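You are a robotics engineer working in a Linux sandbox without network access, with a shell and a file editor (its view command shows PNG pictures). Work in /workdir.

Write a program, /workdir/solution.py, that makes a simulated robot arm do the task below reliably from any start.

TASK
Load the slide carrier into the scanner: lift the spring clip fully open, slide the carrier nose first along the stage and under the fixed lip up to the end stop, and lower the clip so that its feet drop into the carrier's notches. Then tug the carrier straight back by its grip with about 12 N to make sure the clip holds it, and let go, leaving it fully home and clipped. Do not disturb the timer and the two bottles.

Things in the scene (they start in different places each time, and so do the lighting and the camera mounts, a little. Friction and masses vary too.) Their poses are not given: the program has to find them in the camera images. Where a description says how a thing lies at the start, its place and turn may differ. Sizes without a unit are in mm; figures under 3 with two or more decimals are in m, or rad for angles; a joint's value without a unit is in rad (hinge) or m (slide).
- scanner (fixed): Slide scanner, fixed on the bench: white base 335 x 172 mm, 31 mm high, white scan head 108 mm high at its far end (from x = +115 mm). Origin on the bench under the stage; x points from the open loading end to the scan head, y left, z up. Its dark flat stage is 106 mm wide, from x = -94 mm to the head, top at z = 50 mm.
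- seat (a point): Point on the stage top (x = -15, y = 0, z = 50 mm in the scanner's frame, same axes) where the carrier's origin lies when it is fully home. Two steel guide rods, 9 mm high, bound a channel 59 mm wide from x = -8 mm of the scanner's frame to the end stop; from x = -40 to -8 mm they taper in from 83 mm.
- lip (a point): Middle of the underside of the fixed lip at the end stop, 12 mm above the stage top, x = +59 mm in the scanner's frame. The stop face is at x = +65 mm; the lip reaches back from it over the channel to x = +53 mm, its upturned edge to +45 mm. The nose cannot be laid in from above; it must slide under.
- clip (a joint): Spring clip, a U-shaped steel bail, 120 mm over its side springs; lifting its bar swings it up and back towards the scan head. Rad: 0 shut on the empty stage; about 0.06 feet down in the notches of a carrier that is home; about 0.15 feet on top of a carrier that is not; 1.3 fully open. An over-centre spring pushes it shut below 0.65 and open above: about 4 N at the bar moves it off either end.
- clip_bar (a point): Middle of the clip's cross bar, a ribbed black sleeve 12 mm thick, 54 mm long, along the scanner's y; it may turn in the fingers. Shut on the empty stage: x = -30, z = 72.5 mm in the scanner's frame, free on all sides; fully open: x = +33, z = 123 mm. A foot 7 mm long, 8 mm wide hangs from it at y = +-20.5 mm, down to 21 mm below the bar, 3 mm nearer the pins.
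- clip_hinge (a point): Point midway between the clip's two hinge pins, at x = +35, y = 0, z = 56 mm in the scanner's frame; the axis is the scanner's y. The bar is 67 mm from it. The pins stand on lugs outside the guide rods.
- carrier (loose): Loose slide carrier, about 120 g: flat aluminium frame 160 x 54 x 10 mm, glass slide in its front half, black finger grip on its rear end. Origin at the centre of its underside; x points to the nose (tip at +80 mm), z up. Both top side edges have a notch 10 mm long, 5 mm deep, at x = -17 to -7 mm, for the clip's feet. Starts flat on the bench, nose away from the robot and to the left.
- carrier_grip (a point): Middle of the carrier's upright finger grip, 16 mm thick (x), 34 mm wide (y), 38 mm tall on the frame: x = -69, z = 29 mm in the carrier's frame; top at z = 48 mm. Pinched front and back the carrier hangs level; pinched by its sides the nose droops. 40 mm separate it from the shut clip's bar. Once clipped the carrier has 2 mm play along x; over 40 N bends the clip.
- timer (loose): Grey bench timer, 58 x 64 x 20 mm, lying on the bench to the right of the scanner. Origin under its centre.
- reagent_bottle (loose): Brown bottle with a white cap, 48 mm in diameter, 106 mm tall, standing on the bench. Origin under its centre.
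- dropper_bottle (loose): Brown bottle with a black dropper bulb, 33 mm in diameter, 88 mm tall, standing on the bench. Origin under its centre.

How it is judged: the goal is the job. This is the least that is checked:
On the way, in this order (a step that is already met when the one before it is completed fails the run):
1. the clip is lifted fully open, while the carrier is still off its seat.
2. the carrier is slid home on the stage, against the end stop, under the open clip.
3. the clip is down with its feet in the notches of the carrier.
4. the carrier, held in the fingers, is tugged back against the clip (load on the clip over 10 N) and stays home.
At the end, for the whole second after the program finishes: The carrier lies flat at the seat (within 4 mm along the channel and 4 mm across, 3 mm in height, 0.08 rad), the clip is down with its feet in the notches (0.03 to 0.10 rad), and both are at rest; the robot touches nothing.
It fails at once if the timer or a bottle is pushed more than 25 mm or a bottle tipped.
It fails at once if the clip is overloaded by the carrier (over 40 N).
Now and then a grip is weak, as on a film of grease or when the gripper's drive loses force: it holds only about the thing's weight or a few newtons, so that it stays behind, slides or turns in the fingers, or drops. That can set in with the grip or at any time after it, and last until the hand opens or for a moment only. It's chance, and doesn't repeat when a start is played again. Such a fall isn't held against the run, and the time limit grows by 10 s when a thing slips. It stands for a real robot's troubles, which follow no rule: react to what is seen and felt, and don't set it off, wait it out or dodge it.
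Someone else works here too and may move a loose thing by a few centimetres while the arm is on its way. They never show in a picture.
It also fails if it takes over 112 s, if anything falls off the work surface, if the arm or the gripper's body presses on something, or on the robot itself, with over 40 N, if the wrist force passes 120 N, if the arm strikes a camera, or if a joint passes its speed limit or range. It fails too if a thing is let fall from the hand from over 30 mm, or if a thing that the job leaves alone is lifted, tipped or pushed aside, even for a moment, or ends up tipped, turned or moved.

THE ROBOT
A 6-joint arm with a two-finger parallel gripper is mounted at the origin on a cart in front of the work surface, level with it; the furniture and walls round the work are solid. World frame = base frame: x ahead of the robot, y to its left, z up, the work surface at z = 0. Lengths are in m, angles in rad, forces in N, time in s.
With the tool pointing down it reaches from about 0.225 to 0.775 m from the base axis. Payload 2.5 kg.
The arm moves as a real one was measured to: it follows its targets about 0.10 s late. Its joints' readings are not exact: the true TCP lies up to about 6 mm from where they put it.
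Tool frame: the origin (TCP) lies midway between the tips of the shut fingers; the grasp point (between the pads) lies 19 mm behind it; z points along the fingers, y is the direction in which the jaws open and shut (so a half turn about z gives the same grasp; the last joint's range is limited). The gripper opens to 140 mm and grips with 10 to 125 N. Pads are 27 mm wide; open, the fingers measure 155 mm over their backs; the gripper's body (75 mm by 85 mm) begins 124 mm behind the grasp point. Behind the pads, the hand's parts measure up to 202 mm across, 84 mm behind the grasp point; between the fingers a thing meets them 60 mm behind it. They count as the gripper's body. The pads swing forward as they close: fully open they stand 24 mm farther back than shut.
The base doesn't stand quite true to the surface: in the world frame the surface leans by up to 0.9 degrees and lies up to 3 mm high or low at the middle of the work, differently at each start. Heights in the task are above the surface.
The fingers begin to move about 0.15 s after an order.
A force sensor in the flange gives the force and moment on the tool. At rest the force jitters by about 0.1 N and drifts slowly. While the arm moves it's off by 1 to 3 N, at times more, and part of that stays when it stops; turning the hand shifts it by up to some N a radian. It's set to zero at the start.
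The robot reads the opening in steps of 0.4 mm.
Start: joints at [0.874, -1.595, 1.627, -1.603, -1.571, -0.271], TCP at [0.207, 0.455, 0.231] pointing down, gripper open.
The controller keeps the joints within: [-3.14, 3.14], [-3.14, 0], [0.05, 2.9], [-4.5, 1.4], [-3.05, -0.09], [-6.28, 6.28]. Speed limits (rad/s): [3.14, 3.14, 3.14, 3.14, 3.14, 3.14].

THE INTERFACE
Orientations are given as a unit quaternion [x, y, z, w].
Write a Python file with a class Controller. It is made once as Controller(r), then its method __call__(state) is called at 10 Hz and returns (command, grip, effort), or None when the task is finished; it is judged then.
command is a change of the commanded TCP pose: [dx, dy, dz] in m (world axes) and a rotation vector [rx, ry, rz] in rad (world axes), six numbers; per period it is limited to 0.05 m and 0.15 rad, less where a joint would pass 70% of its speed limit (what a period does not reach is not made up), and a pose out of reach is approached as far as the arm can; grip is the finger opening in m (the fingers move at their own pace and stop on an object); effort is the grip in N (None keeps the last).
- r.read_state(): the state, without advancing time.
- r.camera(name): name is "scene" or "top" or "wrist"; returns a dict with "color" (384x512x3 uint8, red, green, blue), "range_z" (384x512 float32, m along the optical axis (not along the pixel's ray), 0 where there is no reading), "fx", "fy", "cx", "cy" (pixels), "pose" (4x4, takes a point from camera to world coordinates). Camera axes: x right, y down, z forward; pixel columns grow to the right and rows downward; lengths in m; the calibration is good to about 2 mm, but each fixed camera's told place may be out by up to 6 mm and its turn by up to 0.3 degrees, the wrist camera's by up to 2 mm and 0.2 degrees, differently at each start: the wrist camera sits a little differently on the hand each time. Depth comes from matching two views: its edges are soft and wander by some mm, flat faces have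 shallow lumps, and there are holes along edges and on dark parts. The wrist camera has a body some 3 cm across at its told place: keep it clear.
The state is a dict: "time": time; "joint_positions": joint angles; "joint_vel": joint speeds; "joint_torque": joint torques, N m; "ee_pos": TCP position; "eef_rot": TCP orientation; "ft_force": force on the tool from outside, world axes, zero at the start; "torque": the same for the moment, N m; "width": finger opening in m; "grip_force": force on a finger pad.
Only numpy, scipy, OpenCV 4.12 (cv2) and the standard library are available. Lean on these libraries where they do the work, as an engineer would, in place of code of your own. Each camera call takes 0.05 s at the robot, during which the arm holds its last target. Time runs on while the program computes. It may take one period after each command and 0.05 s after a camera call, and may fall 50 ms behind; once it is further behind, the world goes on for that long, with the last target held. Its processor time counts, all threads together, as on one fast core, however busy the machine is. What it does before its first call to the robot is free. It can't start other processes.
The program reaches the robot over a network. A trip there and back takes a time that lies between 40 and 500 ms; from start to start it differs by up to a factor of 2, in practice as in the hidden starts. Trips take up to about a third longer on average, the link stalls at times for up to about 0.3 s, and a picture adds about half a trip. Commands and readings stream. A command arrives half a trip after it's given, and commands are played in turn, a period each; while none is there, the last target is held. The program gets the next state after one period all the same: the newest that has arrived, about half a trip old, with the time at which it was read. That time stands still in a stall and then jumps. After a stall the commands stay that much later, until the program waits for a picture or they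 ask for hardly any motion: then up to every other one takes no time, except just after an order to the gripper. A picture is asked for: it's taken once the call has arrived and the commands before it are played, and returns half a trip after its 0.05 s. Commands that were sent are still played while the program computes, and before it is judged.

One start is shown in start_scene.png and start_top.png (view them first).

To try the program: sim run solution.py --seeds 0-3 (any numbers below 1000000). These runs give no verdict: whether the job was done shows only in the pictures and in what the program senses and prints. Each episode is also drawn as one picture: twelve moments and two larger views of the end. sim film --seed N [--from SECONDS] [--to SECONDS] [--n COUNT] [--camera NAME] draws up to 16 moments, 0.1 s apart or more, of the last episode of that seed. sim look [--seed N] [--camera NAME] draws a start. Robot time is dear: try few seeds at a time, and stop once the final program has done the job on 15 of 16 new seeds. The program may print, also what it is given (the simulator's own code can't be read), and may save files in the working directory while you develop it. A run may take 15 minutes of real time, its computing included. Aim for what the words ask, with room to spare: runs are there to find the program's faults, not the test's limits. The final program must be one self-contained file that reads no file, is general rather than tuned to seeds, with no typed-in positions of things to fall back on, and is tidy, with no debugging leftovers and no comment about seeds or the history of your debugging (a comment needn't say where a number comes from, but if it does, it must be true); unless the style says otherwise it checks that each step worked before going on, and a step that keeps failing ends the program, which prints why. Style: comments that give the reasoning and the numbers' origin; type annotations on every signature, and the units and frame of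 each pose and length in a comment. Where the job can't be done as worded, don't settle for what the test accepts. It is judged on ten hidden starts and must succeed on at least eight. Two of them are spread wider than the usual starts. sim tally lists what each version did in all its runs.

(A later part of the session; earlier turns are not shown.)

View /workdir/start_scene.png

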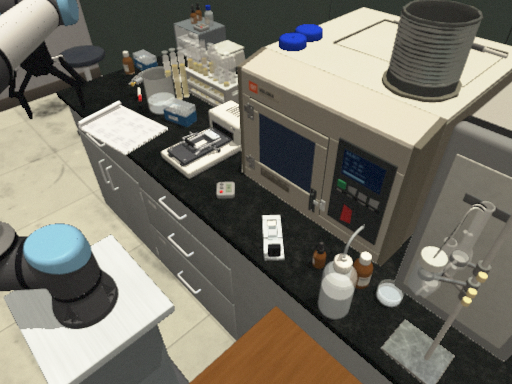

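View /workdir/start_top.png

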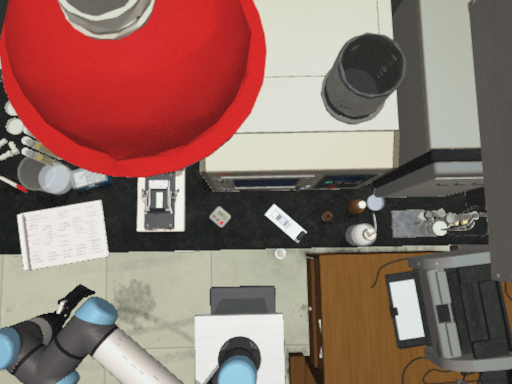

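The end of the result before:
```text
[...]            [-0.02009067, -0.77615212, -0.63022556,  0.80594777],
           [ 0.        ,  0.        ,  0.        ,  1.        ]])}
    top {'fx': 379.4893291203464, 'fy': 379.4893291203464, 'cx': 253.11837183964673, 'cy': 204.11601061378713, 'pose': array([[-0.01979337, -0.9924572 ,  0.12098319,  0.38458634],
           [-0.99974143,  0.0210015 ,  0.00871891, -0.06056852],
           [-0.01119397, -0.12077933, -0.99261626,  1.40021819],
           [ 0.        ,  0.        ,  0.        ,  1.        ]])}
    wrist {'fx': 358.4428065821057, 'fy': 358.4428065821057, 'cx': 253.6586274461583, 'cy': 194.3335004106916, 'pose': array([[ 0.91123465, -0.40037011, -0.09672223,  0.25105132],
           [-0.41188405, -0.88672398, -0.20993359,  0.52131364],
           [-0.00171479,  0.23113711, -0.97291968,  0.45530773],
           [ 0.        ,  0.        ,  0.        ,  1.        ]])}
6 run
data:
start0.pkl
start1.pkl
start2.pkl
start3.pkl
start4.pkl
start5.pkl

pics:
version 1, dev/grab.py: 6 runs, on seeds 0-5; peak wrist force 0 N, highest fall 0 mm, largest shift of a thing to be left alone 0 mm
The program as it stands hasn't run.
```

```bash
cd /workdir; cat > dev/util.py <<'E'
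import numpy as np, pickle, cv2
def cloud(c):
    z=c['range_z']; v,u=np.mgrid[:z.shape[0],:z.shape[1]]
    p=np.stack([(u-c['cx'])/c['fx']*z,(v-c['cy'])/c['fy']*z,z],-1)
    return p@c['pose'][:3,:3].T+c['pose'][:3,3]
def ortho(c,x0=.3,x1=.85,y0=-.5,y1=.55,res=.001,zmax=.15,rad=2):
    P=cloud(c);ok=(c['range_z']>0)&(P[...,2]<zmax)&(P[...,2]>-.03)
    P=P[ok];C=c['color'][ok];o=np.argsort(P[:,2])
    H=int((x1-x0)/res);W=int((y1-y0)/res)
    im=np.zeros((H,W,3),np.uint8);im[:]=(80,0,80);h=im.copy()
    cm=cv2.applyColorMap(np.clip((P[:,2]+.01)/.13*255,0,255).astype(np.uint8)[:,None],cv2.COLORMAP_TURBO)[:,0]
    for i in o:
        u=int((y1-P[i,1])/res);v=int((x1-P[i,0])/res)
        if 0<=u<W and 0<=v<H:
            im[max(v-rad,0):v+rad+1,max(u-rad,0):u+rad+1]=C[i,::-1];h[max(v-rad,0):v+rad+1,max(u-rad,0):u+rad+1]=cm[i]
    return im,h
E
cat > dev/v1.py <<'E'
from util import *
rows=[]
for k in range(6):
    d=pickle.load(open(f'data/start{k}.pkl','rb'))
    rows.append(np.hstack([d[n]['color'][...,::-1] for n in('scene','top','wrist')]))
cv2.imwrite('pics/a.png',np.vstack(rows[:3]));cv2.imwrite('pics/b.png',np.vstack(rows[3:]))
d=pickle.load(open(f'data/start0.pkl','rb'))
cv2.imwrite('pics/c.png',np.vstack([np.hstack(ortho(d[n])) for n in('scene','top')]))
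E
python3 dev/v1.py
```

View /workdir/pics/a.png

View /workdir/pics/b.png

View /workdir/pics/c.png

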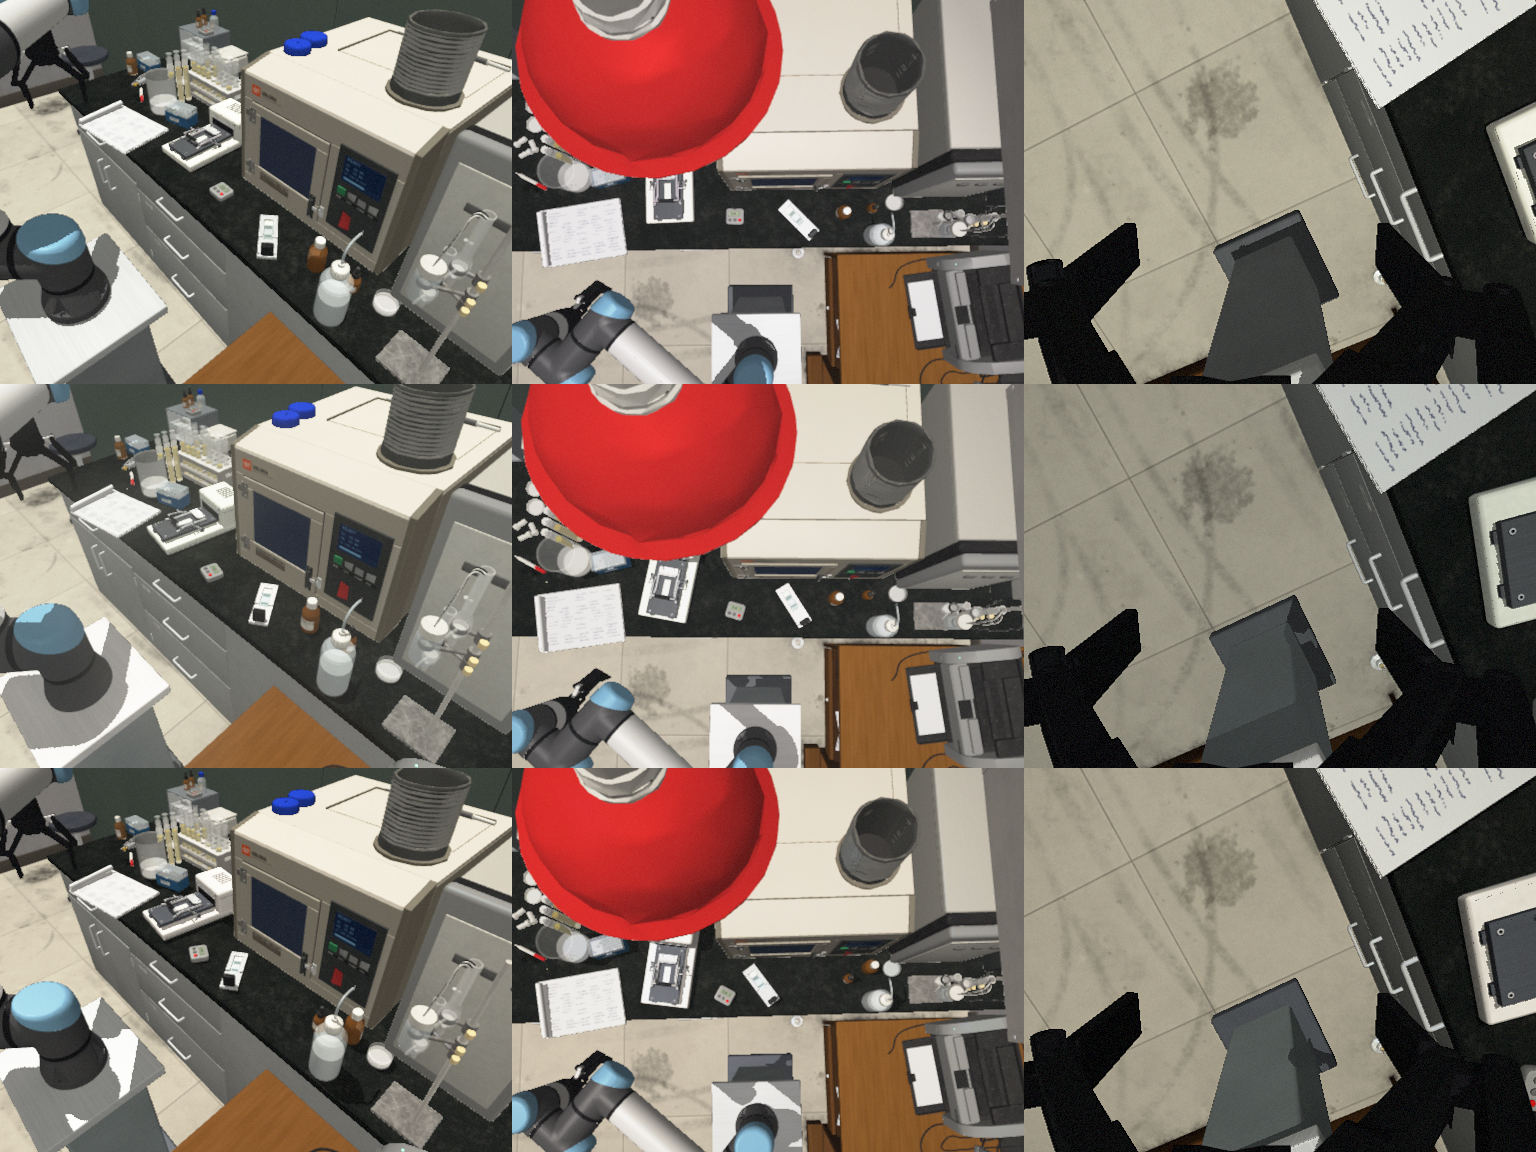

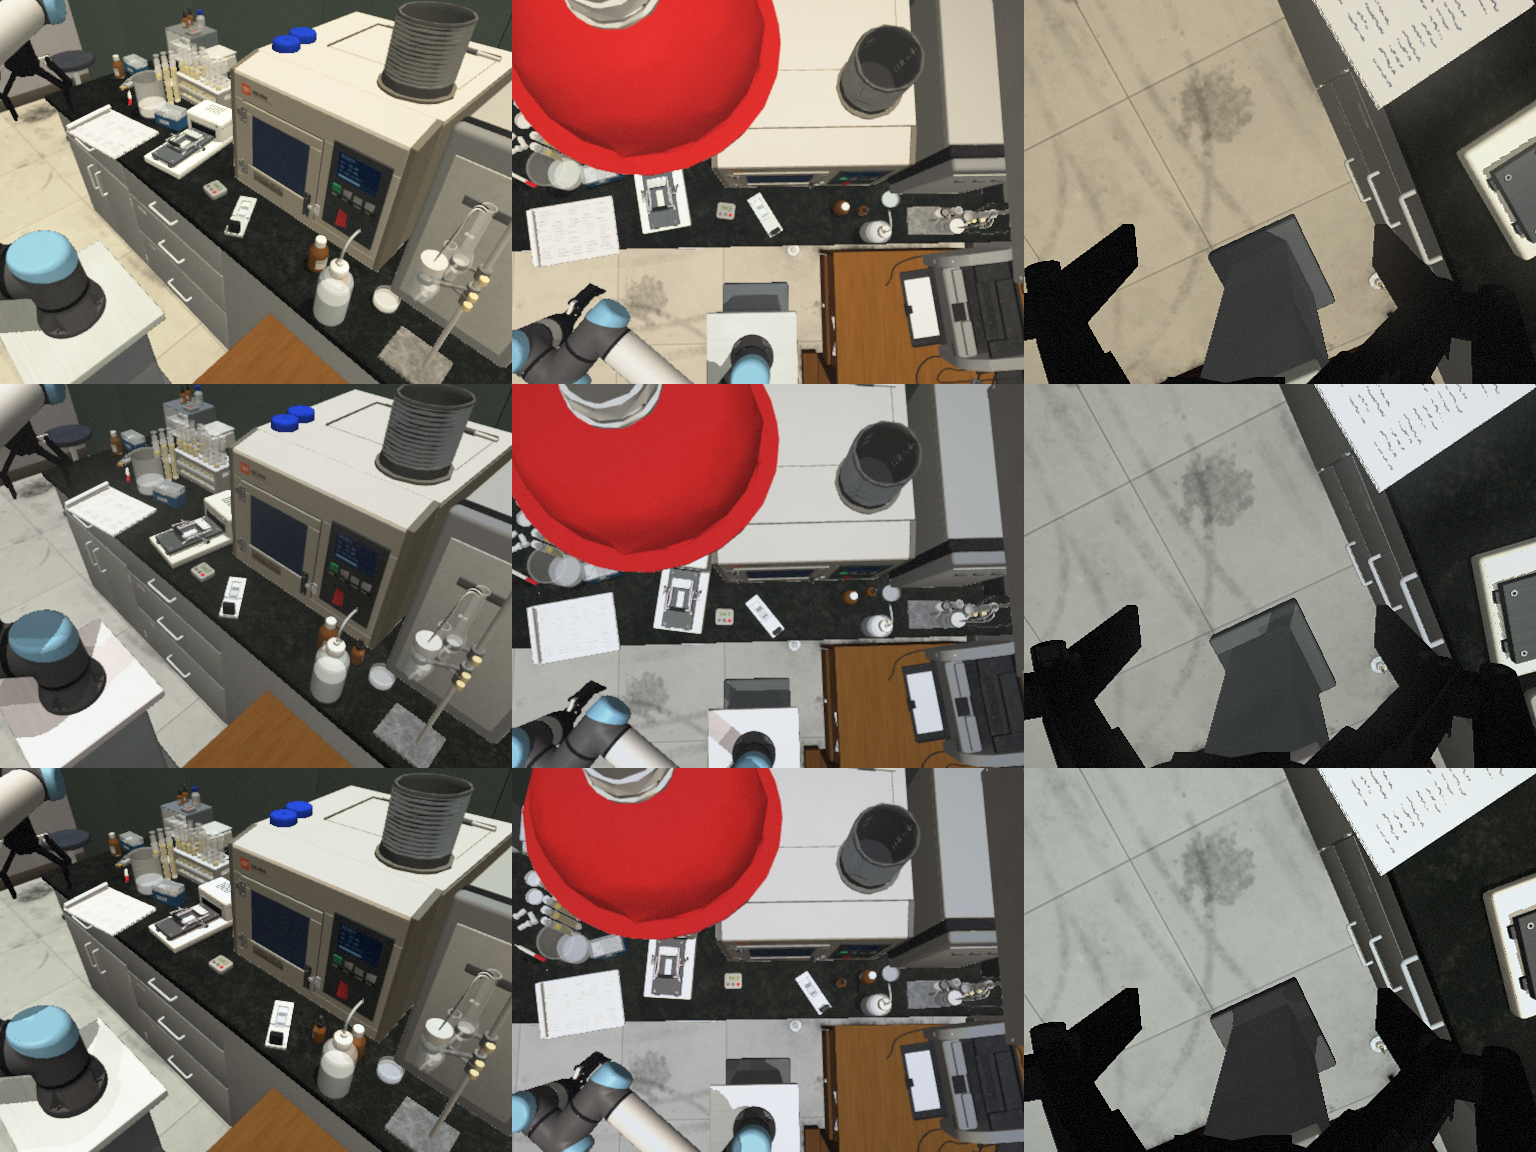

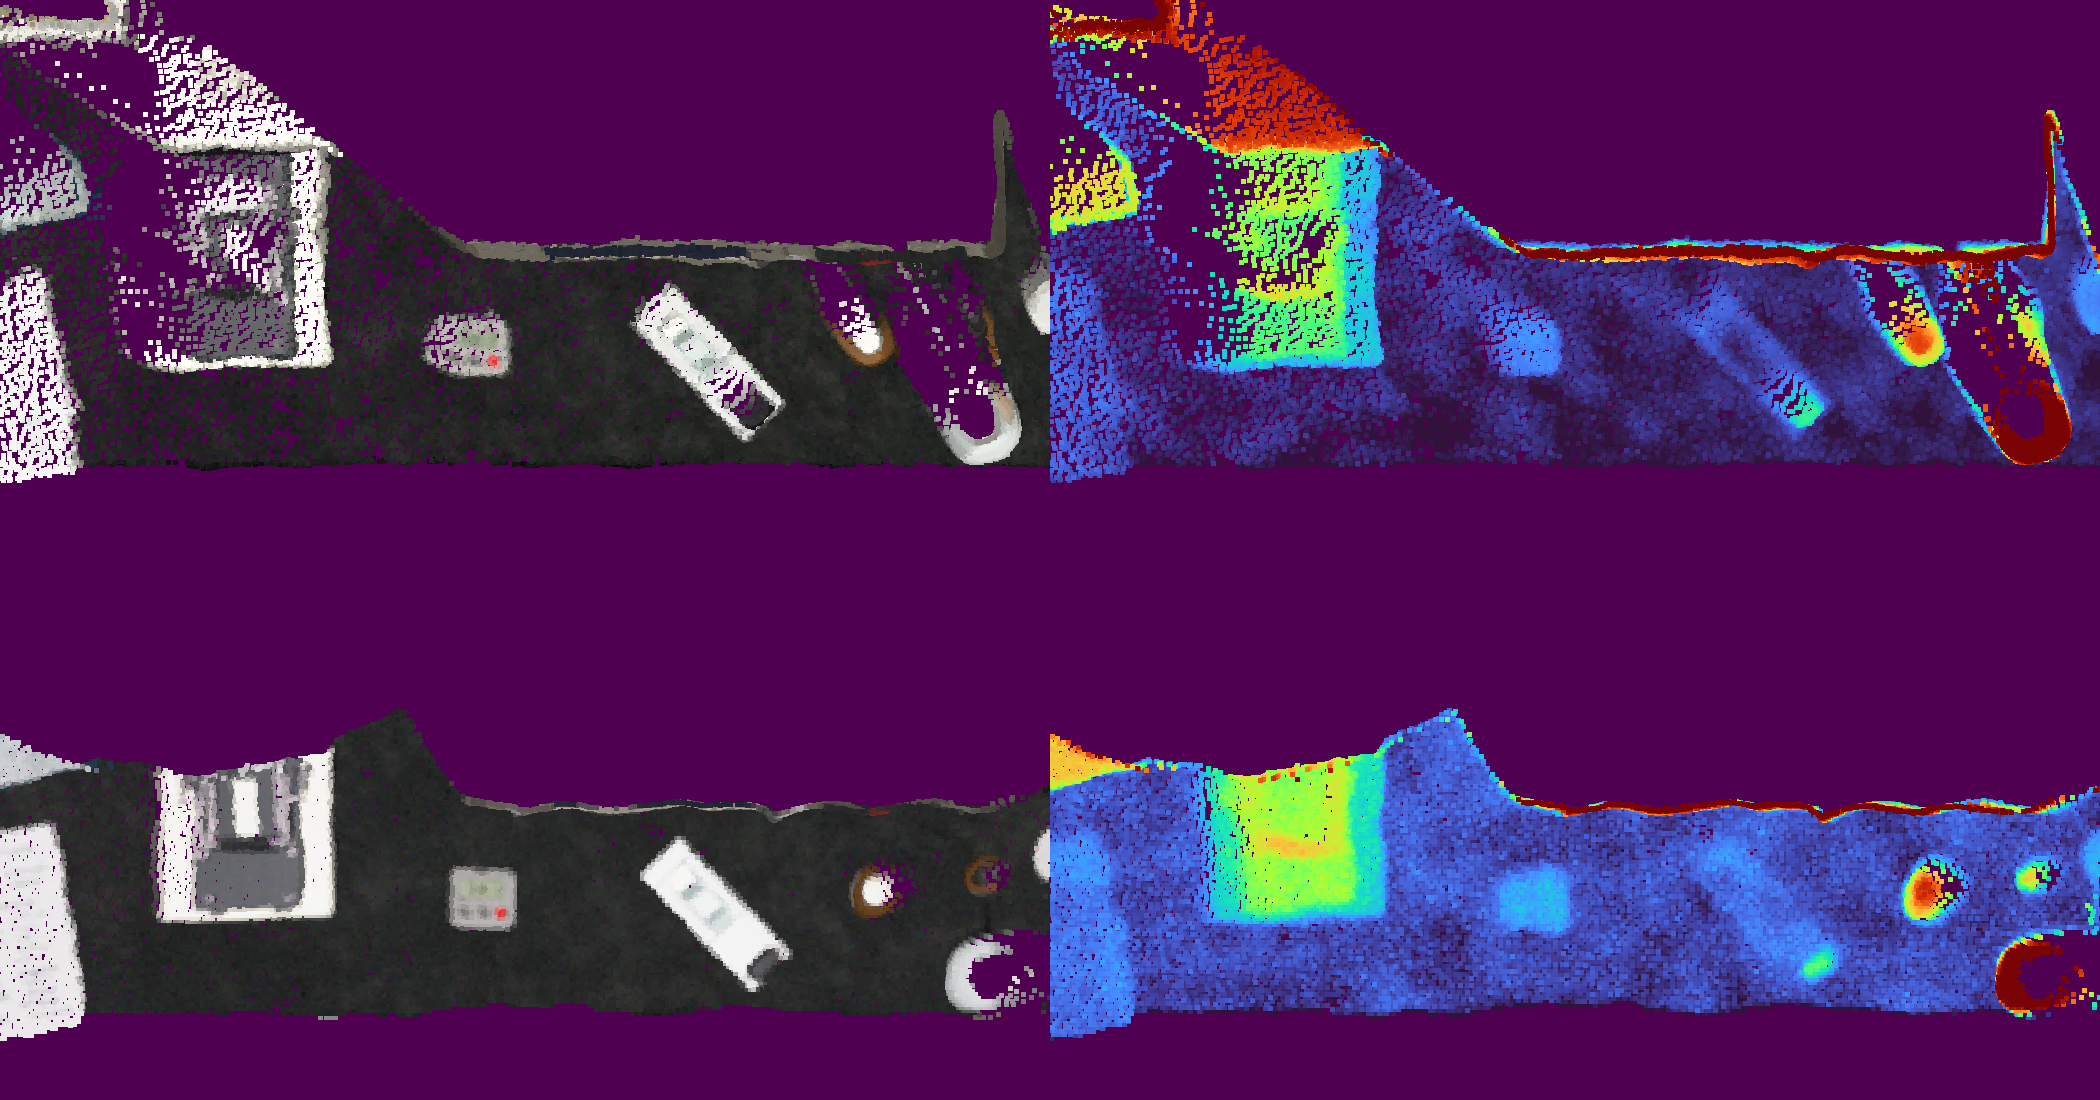

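```bash
cd /workdir; cat > dev/v2.py <<'E'
from util import *
d=pickle.load(open(f'data/start0.pkl','rb'))
np.set_printoptions(precision=3,suppress=True,linewidth=200)
P=cloud(d['top'])
for n,(u,v) in dict(hoodrim=(130,172),hood=(130,140),hoodr=(262,60),oven=(300,150),oven2=(215,165),ovenf=(300,168),wash=(367,235),box=(90,178)).items(): print(n,P[v,u],d['top']['range_z'][v,u])
P=np.vstack([cloud(d[n])[d[n]['range_z']>0] for n in('top','scene')])
P=P[P[:,2]<.62]
ys=np.arange(.6,-.6,-.04)
print('    ',' '.join('%4d'%round(y*100) for y in ys))
for x in np.arange(.9,.3,-.03):
    print('%.2f'%x,' '.join('%4d'%(1000*max(list(P[(abs(P[:,0]-x)<.015)&(abs(P[:,1]-y)<.02),2])+[-.099])) for y in ys))
E
python3 dev/v2.py
cat > dev/base.py <<'E'
import numpy as np, pickle, os
from scipy.spatial.transform import Rotation as Rot
def down(yaw): return Rot.from_euler('z',yaw)*Rot.from_euler('x',np.pi)
class Base:
    def __init__(s,r):
        s.r=r; s.st=r.read_state(); s.p=s.st['ee_pos'].copy(); s.R=Rot.from_quat(s.st['eef_rot']); s.g=.14; s.e=40; s.gen=s.run(); s.log=[]; s.pics={}
    def __call__(s,st):
        s.st=st; s.log.append((dict(st),s.p.copy()))
        try: return next(s.gen)
        except StopIteration:
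            pickle.dump((s.log,s.pics),open(f'data/{s.name}.pkl','wb')); return None
    def to(s,p,R):
        c=np.r_[p-s.p,(R*s.R.inv()).as_rotvec()]; s.p=np.array(p);s.R=R
        return c,s.g,s.e
    def hold(s,n):
        for _ in range(n): yield s.to(s.p,s.R)
    def move(s,p,R=None,v=.2):
        R=R or s.R; p0=s.p.copy();R0=s.R;w=(R*R0.inv()).as_rotvec();p=np.array(p)
        n=int(max(np.linalg.norm(p-p0)/v,np.linalg.norm(w)/.7)*15)+2
        for i in range(1,n+1):
            t=i/n;t=t*t*(3-2*t)
            yield s.to(p0+t*(p-p0),Rot.from_rotvec(t*w)*R0)
    def snap(s,k,n='wrist'):
        yield from s.hold(3)
        s.pics[k]=s.r.camera(n); st=s.r.read_state(); s.pics[k]['st']=st
        print(k,st['time'],(st['ee_pos']-s.p).round(4),st['ft_force'].round(2),st['width'])
E
cat > dev/e1_.py <<'E'
class Controller(Base):
    name='e1'
    def run(s):
        yield from s.move([.55,.28,.2],down(np.pi/2))
        yield from s.snap('s1')
        yield from s.move([.55,.30,.13])
        yield from s.snap('s2')
        s.g=.04
        yield from s.hold(15)
        yield from s.snap('s3')
        s.g=.0
        yield from s.hold(10)
        yield from s.snap('s4')
        s.g=.14
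        yield from s.move([.55,.25,.14])
        yield from s.snap('s5')
        yield from s.move([.45,.2,.2])
        s.g=.05
        yield from s.move([.44,-.19,.16],down(np.pi/2+.75))
        yield from s.snap('c1')
        yield from s.move([.425,-.21,.08])
        yield from s.snap('c2')
E
cat dev/base.py dev/e1_.py > dev/e1.py; sim run dev/e1.py --seeds 0
cat > dev/show.py <<'E'
from util import *
import sys
log,pics=pickle.load(open(f'data/{sys.argv[1]}.pkl','rb'))
keys=sys.argv[2:] or list(pics)
ims=[cv2.resize(pics[k]['color'][...,::-1],None,fx=2,fy=2,interpolation=cv2.INTER_CUBIC) for k in keys]
if len(ims)%2: ims.append(ims[0]*0)
cv2.imwrite('pics/a.png',np.vstack([np.hstack(ims[i:i+2]) for i in range(0,len(ims),2)]))
E
python3 dev/show.py e1 s1 s2 s3 s5 c1 c2
```

View /workdir/pics/a.png

```text
hoodrim [0.489 0.111 0.9  ] 0.5030844
hood [0.518 0.096 0.948] 0.45863622
hoodr [ 0.646 -0.066  0.892] 0.5273951
oven [ 0.643 -0.175  0.404] 1.01124
oven2 [0.608 0.053 0.391] 1.0219682
ovenf [ 0.597 -0.175  0.391] 1.0186893
wash [ 0.421 -0.416  0.152] 1.2353048
box [0.637 0.531 0.073] 1.3441126
       60   56   52   48   44   40   36   32   28   24   20   16   12    8    4    0   -4   -8  -12  -16  -20  -24  -28  -32  -36  -40  -44  -48  -52  -56
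0.90  224  214  -99  154  202  -99  -99  -99  304  -99  -99  -99  -99  425  424  417  418  556  492  421  510  420  566  567  565  491  415  402  479  607
0.87  227  231  230  228  225  193  -99  -99  -99  -99  -99  -99  -99  436  440  424  419  528  445  422  513  565  575  577  576  572  414  394  477  480
0.84  457  223  568  235  230  207  214  -99  -99  337  -99  -99  -99  439  444  442  417  605  445  423  423  570  577  555  574  577  540  418  478  480
0.81  228  489  191  207  207  104  112  111  -99  -99  360  -99  -99  439  443  443  413  619  421  421  423  573  577  550  563  577  552  452  477  481
0.78    3    5  570   54   72  104  113  119  117  -99  -99  366  -99  -99  440  440  412  463  421  420  421  570  577  560  564  576  464  440  479  608
0.75  406  458   15   19   79  100  106  109  117  119  -99  -99  394  432  439  439  412  509  421  420  420  422  574  569  573  573  419  454  478  478
0.72  280  420   48   31   41  101  106  108  111  301   36  -99  397  409  438  438  447  574  420  419  421  419  576  576  574  492  418  456  478  479
0.69  179  421   68  580   12   77   99  101   96   94  312   45  394  410  410  412  458  420  418  419  417  418  417  419  418  417  419  456  480  617
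0.66  187  164  103   70  579   40   61   63   59   42   42   20   47  407  407  444  415  415  415  416  417  418  416  417  415  415  415  452  479  591
0.63  143   79   94  330  303   47   66  125  112   96   33   12  381  413  448  500  408  408  408  409  407  410  408  406  409  410  406  459  481  603
0.60  140   64   35    9  395  472  452   59   67   61   32    8  322  439  558  592  403  399  398  399  399  398  397  400  399  399  398  446  483  484
0.57    9   13   17    6    6   36  567  574   69  360   23    9    8    3    4    4    9    7   11  294  118  302   35   39  279  155   29  464  491  491
0.54   15   18   17   17   10   36   65   76   77  558  585    8    9   15   19    6    7   12   18   17    5    6   72   87   94  177   69   23  479  475
0.51   17   15   19   14    7   30   53   57   58   59   29   10   11   24   28    4    9    8   13   16    8    5   80  107   79  200   82   26  146  313
0.48   16   16   12   19    8   23   49   53   44   33   21   10   10   24   26    4    5    7   12   14   15    4    6   85   38  208  136   50   25  320
0.45   18   13   13   16    5    6    5    5    4    5    6    2    6    8    6    8    4    3    3   14   40   44    5    6   34  188  195  131   45  323
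0.42   13   15   13   20    4    7    5    2    5   10    8    2    6    7    4    4    3    6    5   11   45   41    5   13    6  171  197  151   46  325
0.39   15   11   14   15    2    4    3    2    0    6    8    6    5    2    0   -1   -1    6    6    2    3    3    8   10    4  140  164  132   21  613
0.36   16   12    9    3  -99  -99  -99  -99  -99  -99  -99  -99  -99  -99  -99  -99  -99  -99  -99  -99  -99  -99  -92  -63  -56  -58  -56  -55  -65  601
0.33  271  -99  -99  -99  -99  -99  -99  -99  -99  -99  -99  -99  -99  -99  -99  -99  -99  -99  -99  -99  -99  -99  -99  -58  -52  -52  -55  -53  -55  602
0.30  -99  -99  303  322  354  362  -99  549  612  585  -99  -99  -99  -99  -99  -99  -99  -99  -99  -99  -99  -99  -99  -61  -57  -58  -53  -54  -52  -55
seed 0: ran (17.36 s)
  peaks (forces smoothed over 0.04 s; joint_speed as a share of its limit): {'wrist_N': 1.03, 'joint_speed': 0.25}
  printed:
    s1 3.625 [-0.  0.  0.] [-4.31  0.29 -0.01] 0.13986
    s2 4.9333 [0. 0. 0.] [-3.93  0.    0.17] 0.13986
    s3 7.0417 [-0.  0. -0.] [-3.92  0.11  0.25] 0.040068
    s4 8.6417 [ 0. -0.  0.] [-4.04 -0.11  0.16] 0.0
    s5 9.7417 [0. 0. 0.] [-4.06  0.25 -0.35] 0.13986
    c1 14.6083 [-0.  0.  0.] [-9.   -3.26 -0.07] 0.049896
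    c2 15.9833 [-0.  0. -0.] [-8.42 -3.07  0.1 ] 0.049896
seed 0 drawn, picture: /workdir/pics/film_7_0.png
1 run
```

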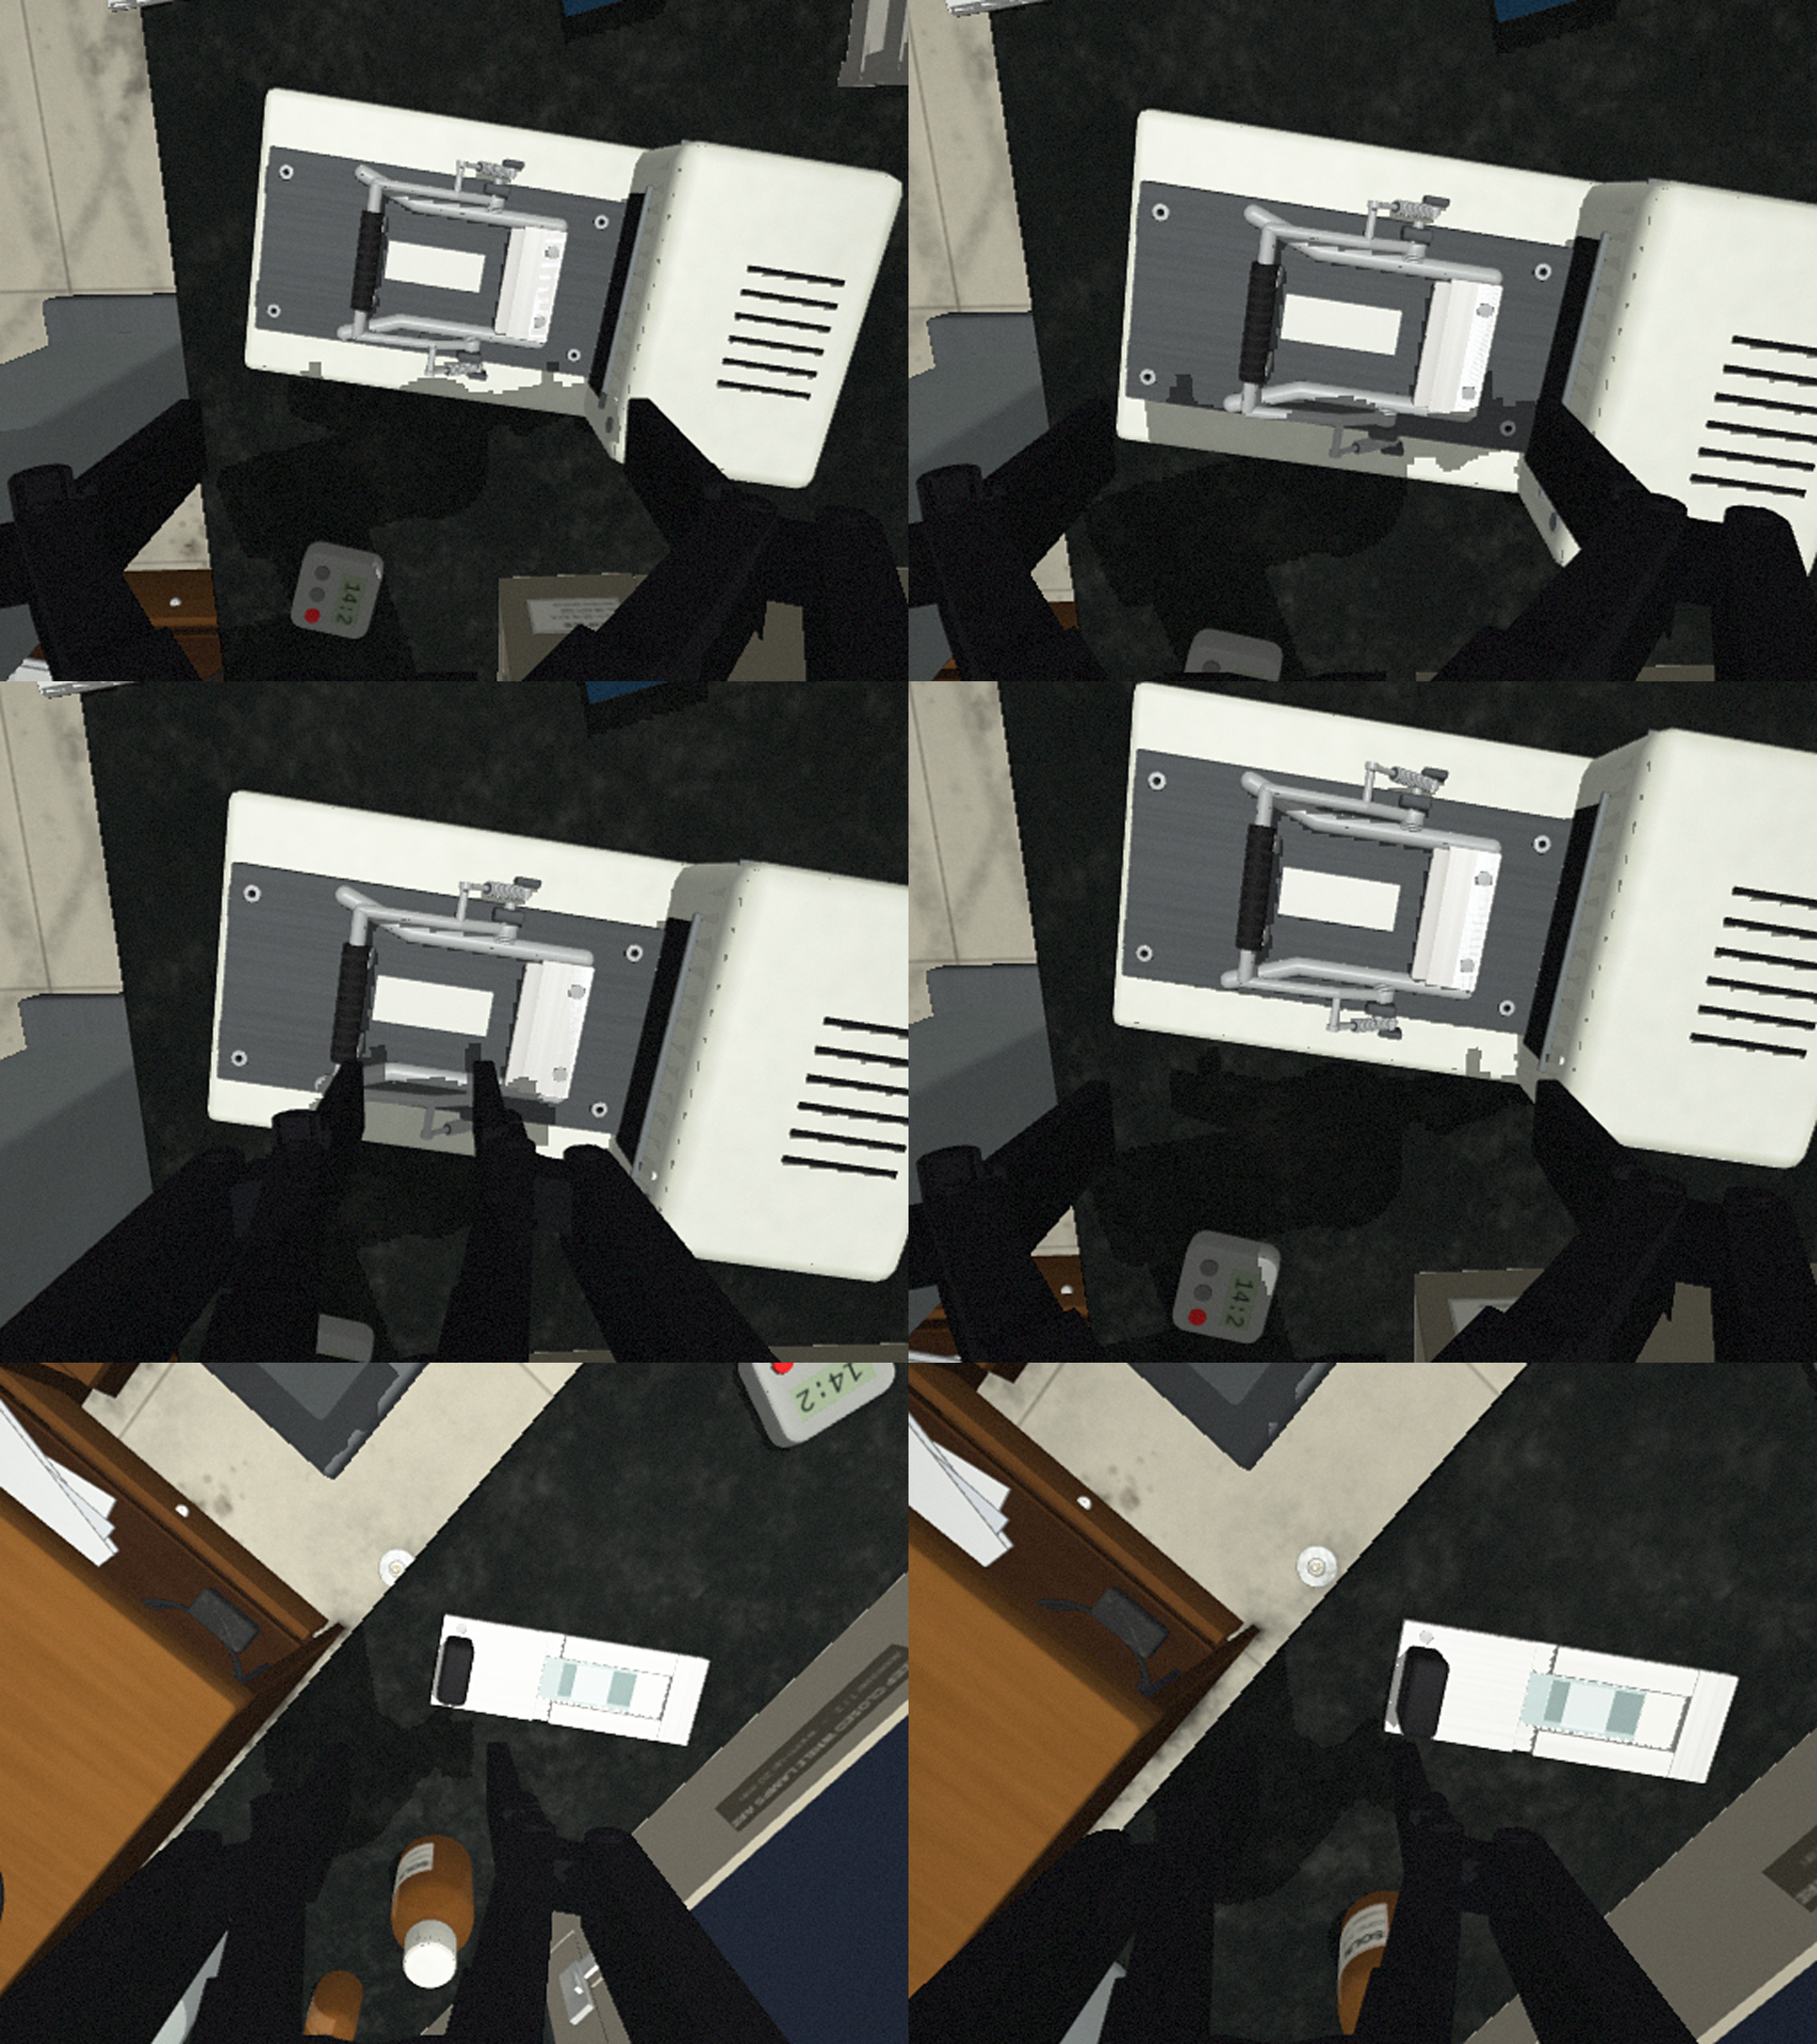

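```bash
cd /workdir; cat >> dev/util.py <<'E'
def proj(c,P):
    q=(P-c['pose'][:3,3])@c['pose'][:3,:3]
    return np.stack([q[...,0]/q[...,2]*c['fx']+c['cx'],q[...,1]/q[...,2]*c['fy']+c['cy']],-1)
def rect(c,o,yaw,xr,yr,res=.00025,grid=True):
    xs=np.arange(xr[0],xr[1],res);ys=np.arange(yr[1],yr[0],-res)
    X,Y=np.meshgrid(xs,ys);cs,sn=np.cos(yaw),np.sin(yaw)
    P=np.stack([o[0]+cs*X-sn*Y,o[1]+sn*X+cs*Y,o[2]+0*X],-1)
    uv=proj(c,P).astype(np.float32)
    im=cv2.remap(c['color'][...,::-1].copy(),uv[...,0],uv[...,1],cv2.INTER_CUBIC)
    Z=cloud(c)[...,2].astype(np.float32);Z[c['range_z']==0]=-1
    z=cv2.remap(Z,uv[...,0],uv[...,1],cv2.INTER_NEAREST)
    h=cv2.applyColorMap(np.clip((z-o[2]+.02)/.05*255,0,255).astype(np.uint8),cv2.COLORMAP_TURBO)
    if grid:
        for x in np.arange(-.2,.3,.02):
            u=int(round((x-xr[0])/res));cv2.line(im,(u,0),(u,12),(0,0,255));cv2.putText(im,'%d'%round(x*1000),(u-10,25),0,.4,(0,0,255))
            v=int(round((yr[1]-x)/res));cv2.line(im,(0,v),(12,v),(0,0,255));cv2.putText(im,'%d'%round(x*1000),(14,v+4),0,.4,(0,0,255))
    return im,h,z
E
cat > dev/v3.py <<'E'
from util import *
from scipy.optimize import least_squares
np.set_printoptions(precision=2,suppress=True,linewidth=200)
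log,pics=pickle.load(open(f'data/e1.pkl','rb'))
k=2048/1817/2
scr={'s1':np.array([(286,172),(273,311),(601,221),(574,355)])*k,
's2':(np.array([(1160,212),(1147,377),(1542,271),(1508,428)])-(908.5,0))*k,
's3':(np.array([(252,893),(239,1058),(634,953),(599,1110)])-(0,681.3))*k,
's5':(np.array([(1157,780),(1144,953),(1541,843),(1507,1008)])-(908.5,681.3))*k}
def ref(c,uv):
    g=cv2.cvtColor(c['color'],cv2.COLOR_RGB2GRAY).astype(np.float32)
    for i in range(3):
        p=cv2.getRectSubPix(g,(15,15),tuple(map(float,uv)));b=np.median(p[[0,-1]]);v,u=np.mgrid[-7:8,-7:8]
        w=np.clip(abs(p-b)/b-.1,0,.4)*(u*u+v*v<45);uv=uv+[(w*u).sum()/w.sum(),(w*v).sum()/w.sum()]
    return uv
S=[]
for j in range(4):
    obs={n:ref(pics[n],scr[n][j]) for n in scr}
    r=least_squares(lambda P:np.concatenate([proj(pics[n],P)-obs[n] for n in obs]),[.55,.3,.05]);print(r.x*1000,r.fun);S.append(r.x)
S=np.array(S);print([np.linalg.norm(S[a]-S[b])*1000 for a,b in((0,1),(2,3),(0,2),(1,3))])
d=S[2]+S[3]-S[0]-S[1];yaw=np.arctan2(d[1],d[0]);print(yaw)
o=(S[0]+S[1])/2+.084*d/np.linalg.norm(d);o[2]=S[:,2].mean()-.001;print(o*1000)
out=[]
for n in('s2','s5'):
    im,h,z=rect(pics[n],o,yaw,(-.12,.13),(-.1,.1));out.append(np.hstack([im,h]));print(np.median(z[300:500,160:280])*1000)
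cv2.imwrite('pics/a.png',np.vstack(out))
E
python3 dev/v3.py
```

View /workdir/pics/a.png

```text
[471.13 370.54  56.  ] [ 0.41 -0.03 -0.57 -0.04 -0.58 -0.04  0.81  0.11]
[458.96 291.72  55.31] [ 0.39  0.08 -0.53 -0.06 -0.51 -0.07  0.71  0.06]
[649.11 343.14  53.31] [ 0.24  0.15 -0.37  0.   -0.37 -0.02  0.54 -0.1 ]
[636.91 264.61  53.39] [ 0.28  0.1  -0.43  0.08 -0.45 -0.06  0.65 -0.11]
[np.float64(79.75239177516099), np.float64(79.47104097661972), np.float64(180.09699942549696), np.float64(180.01193354766033)]
-0.15197445368565513
[548.07 318.41  53.51]
54.15313
54.224247
```

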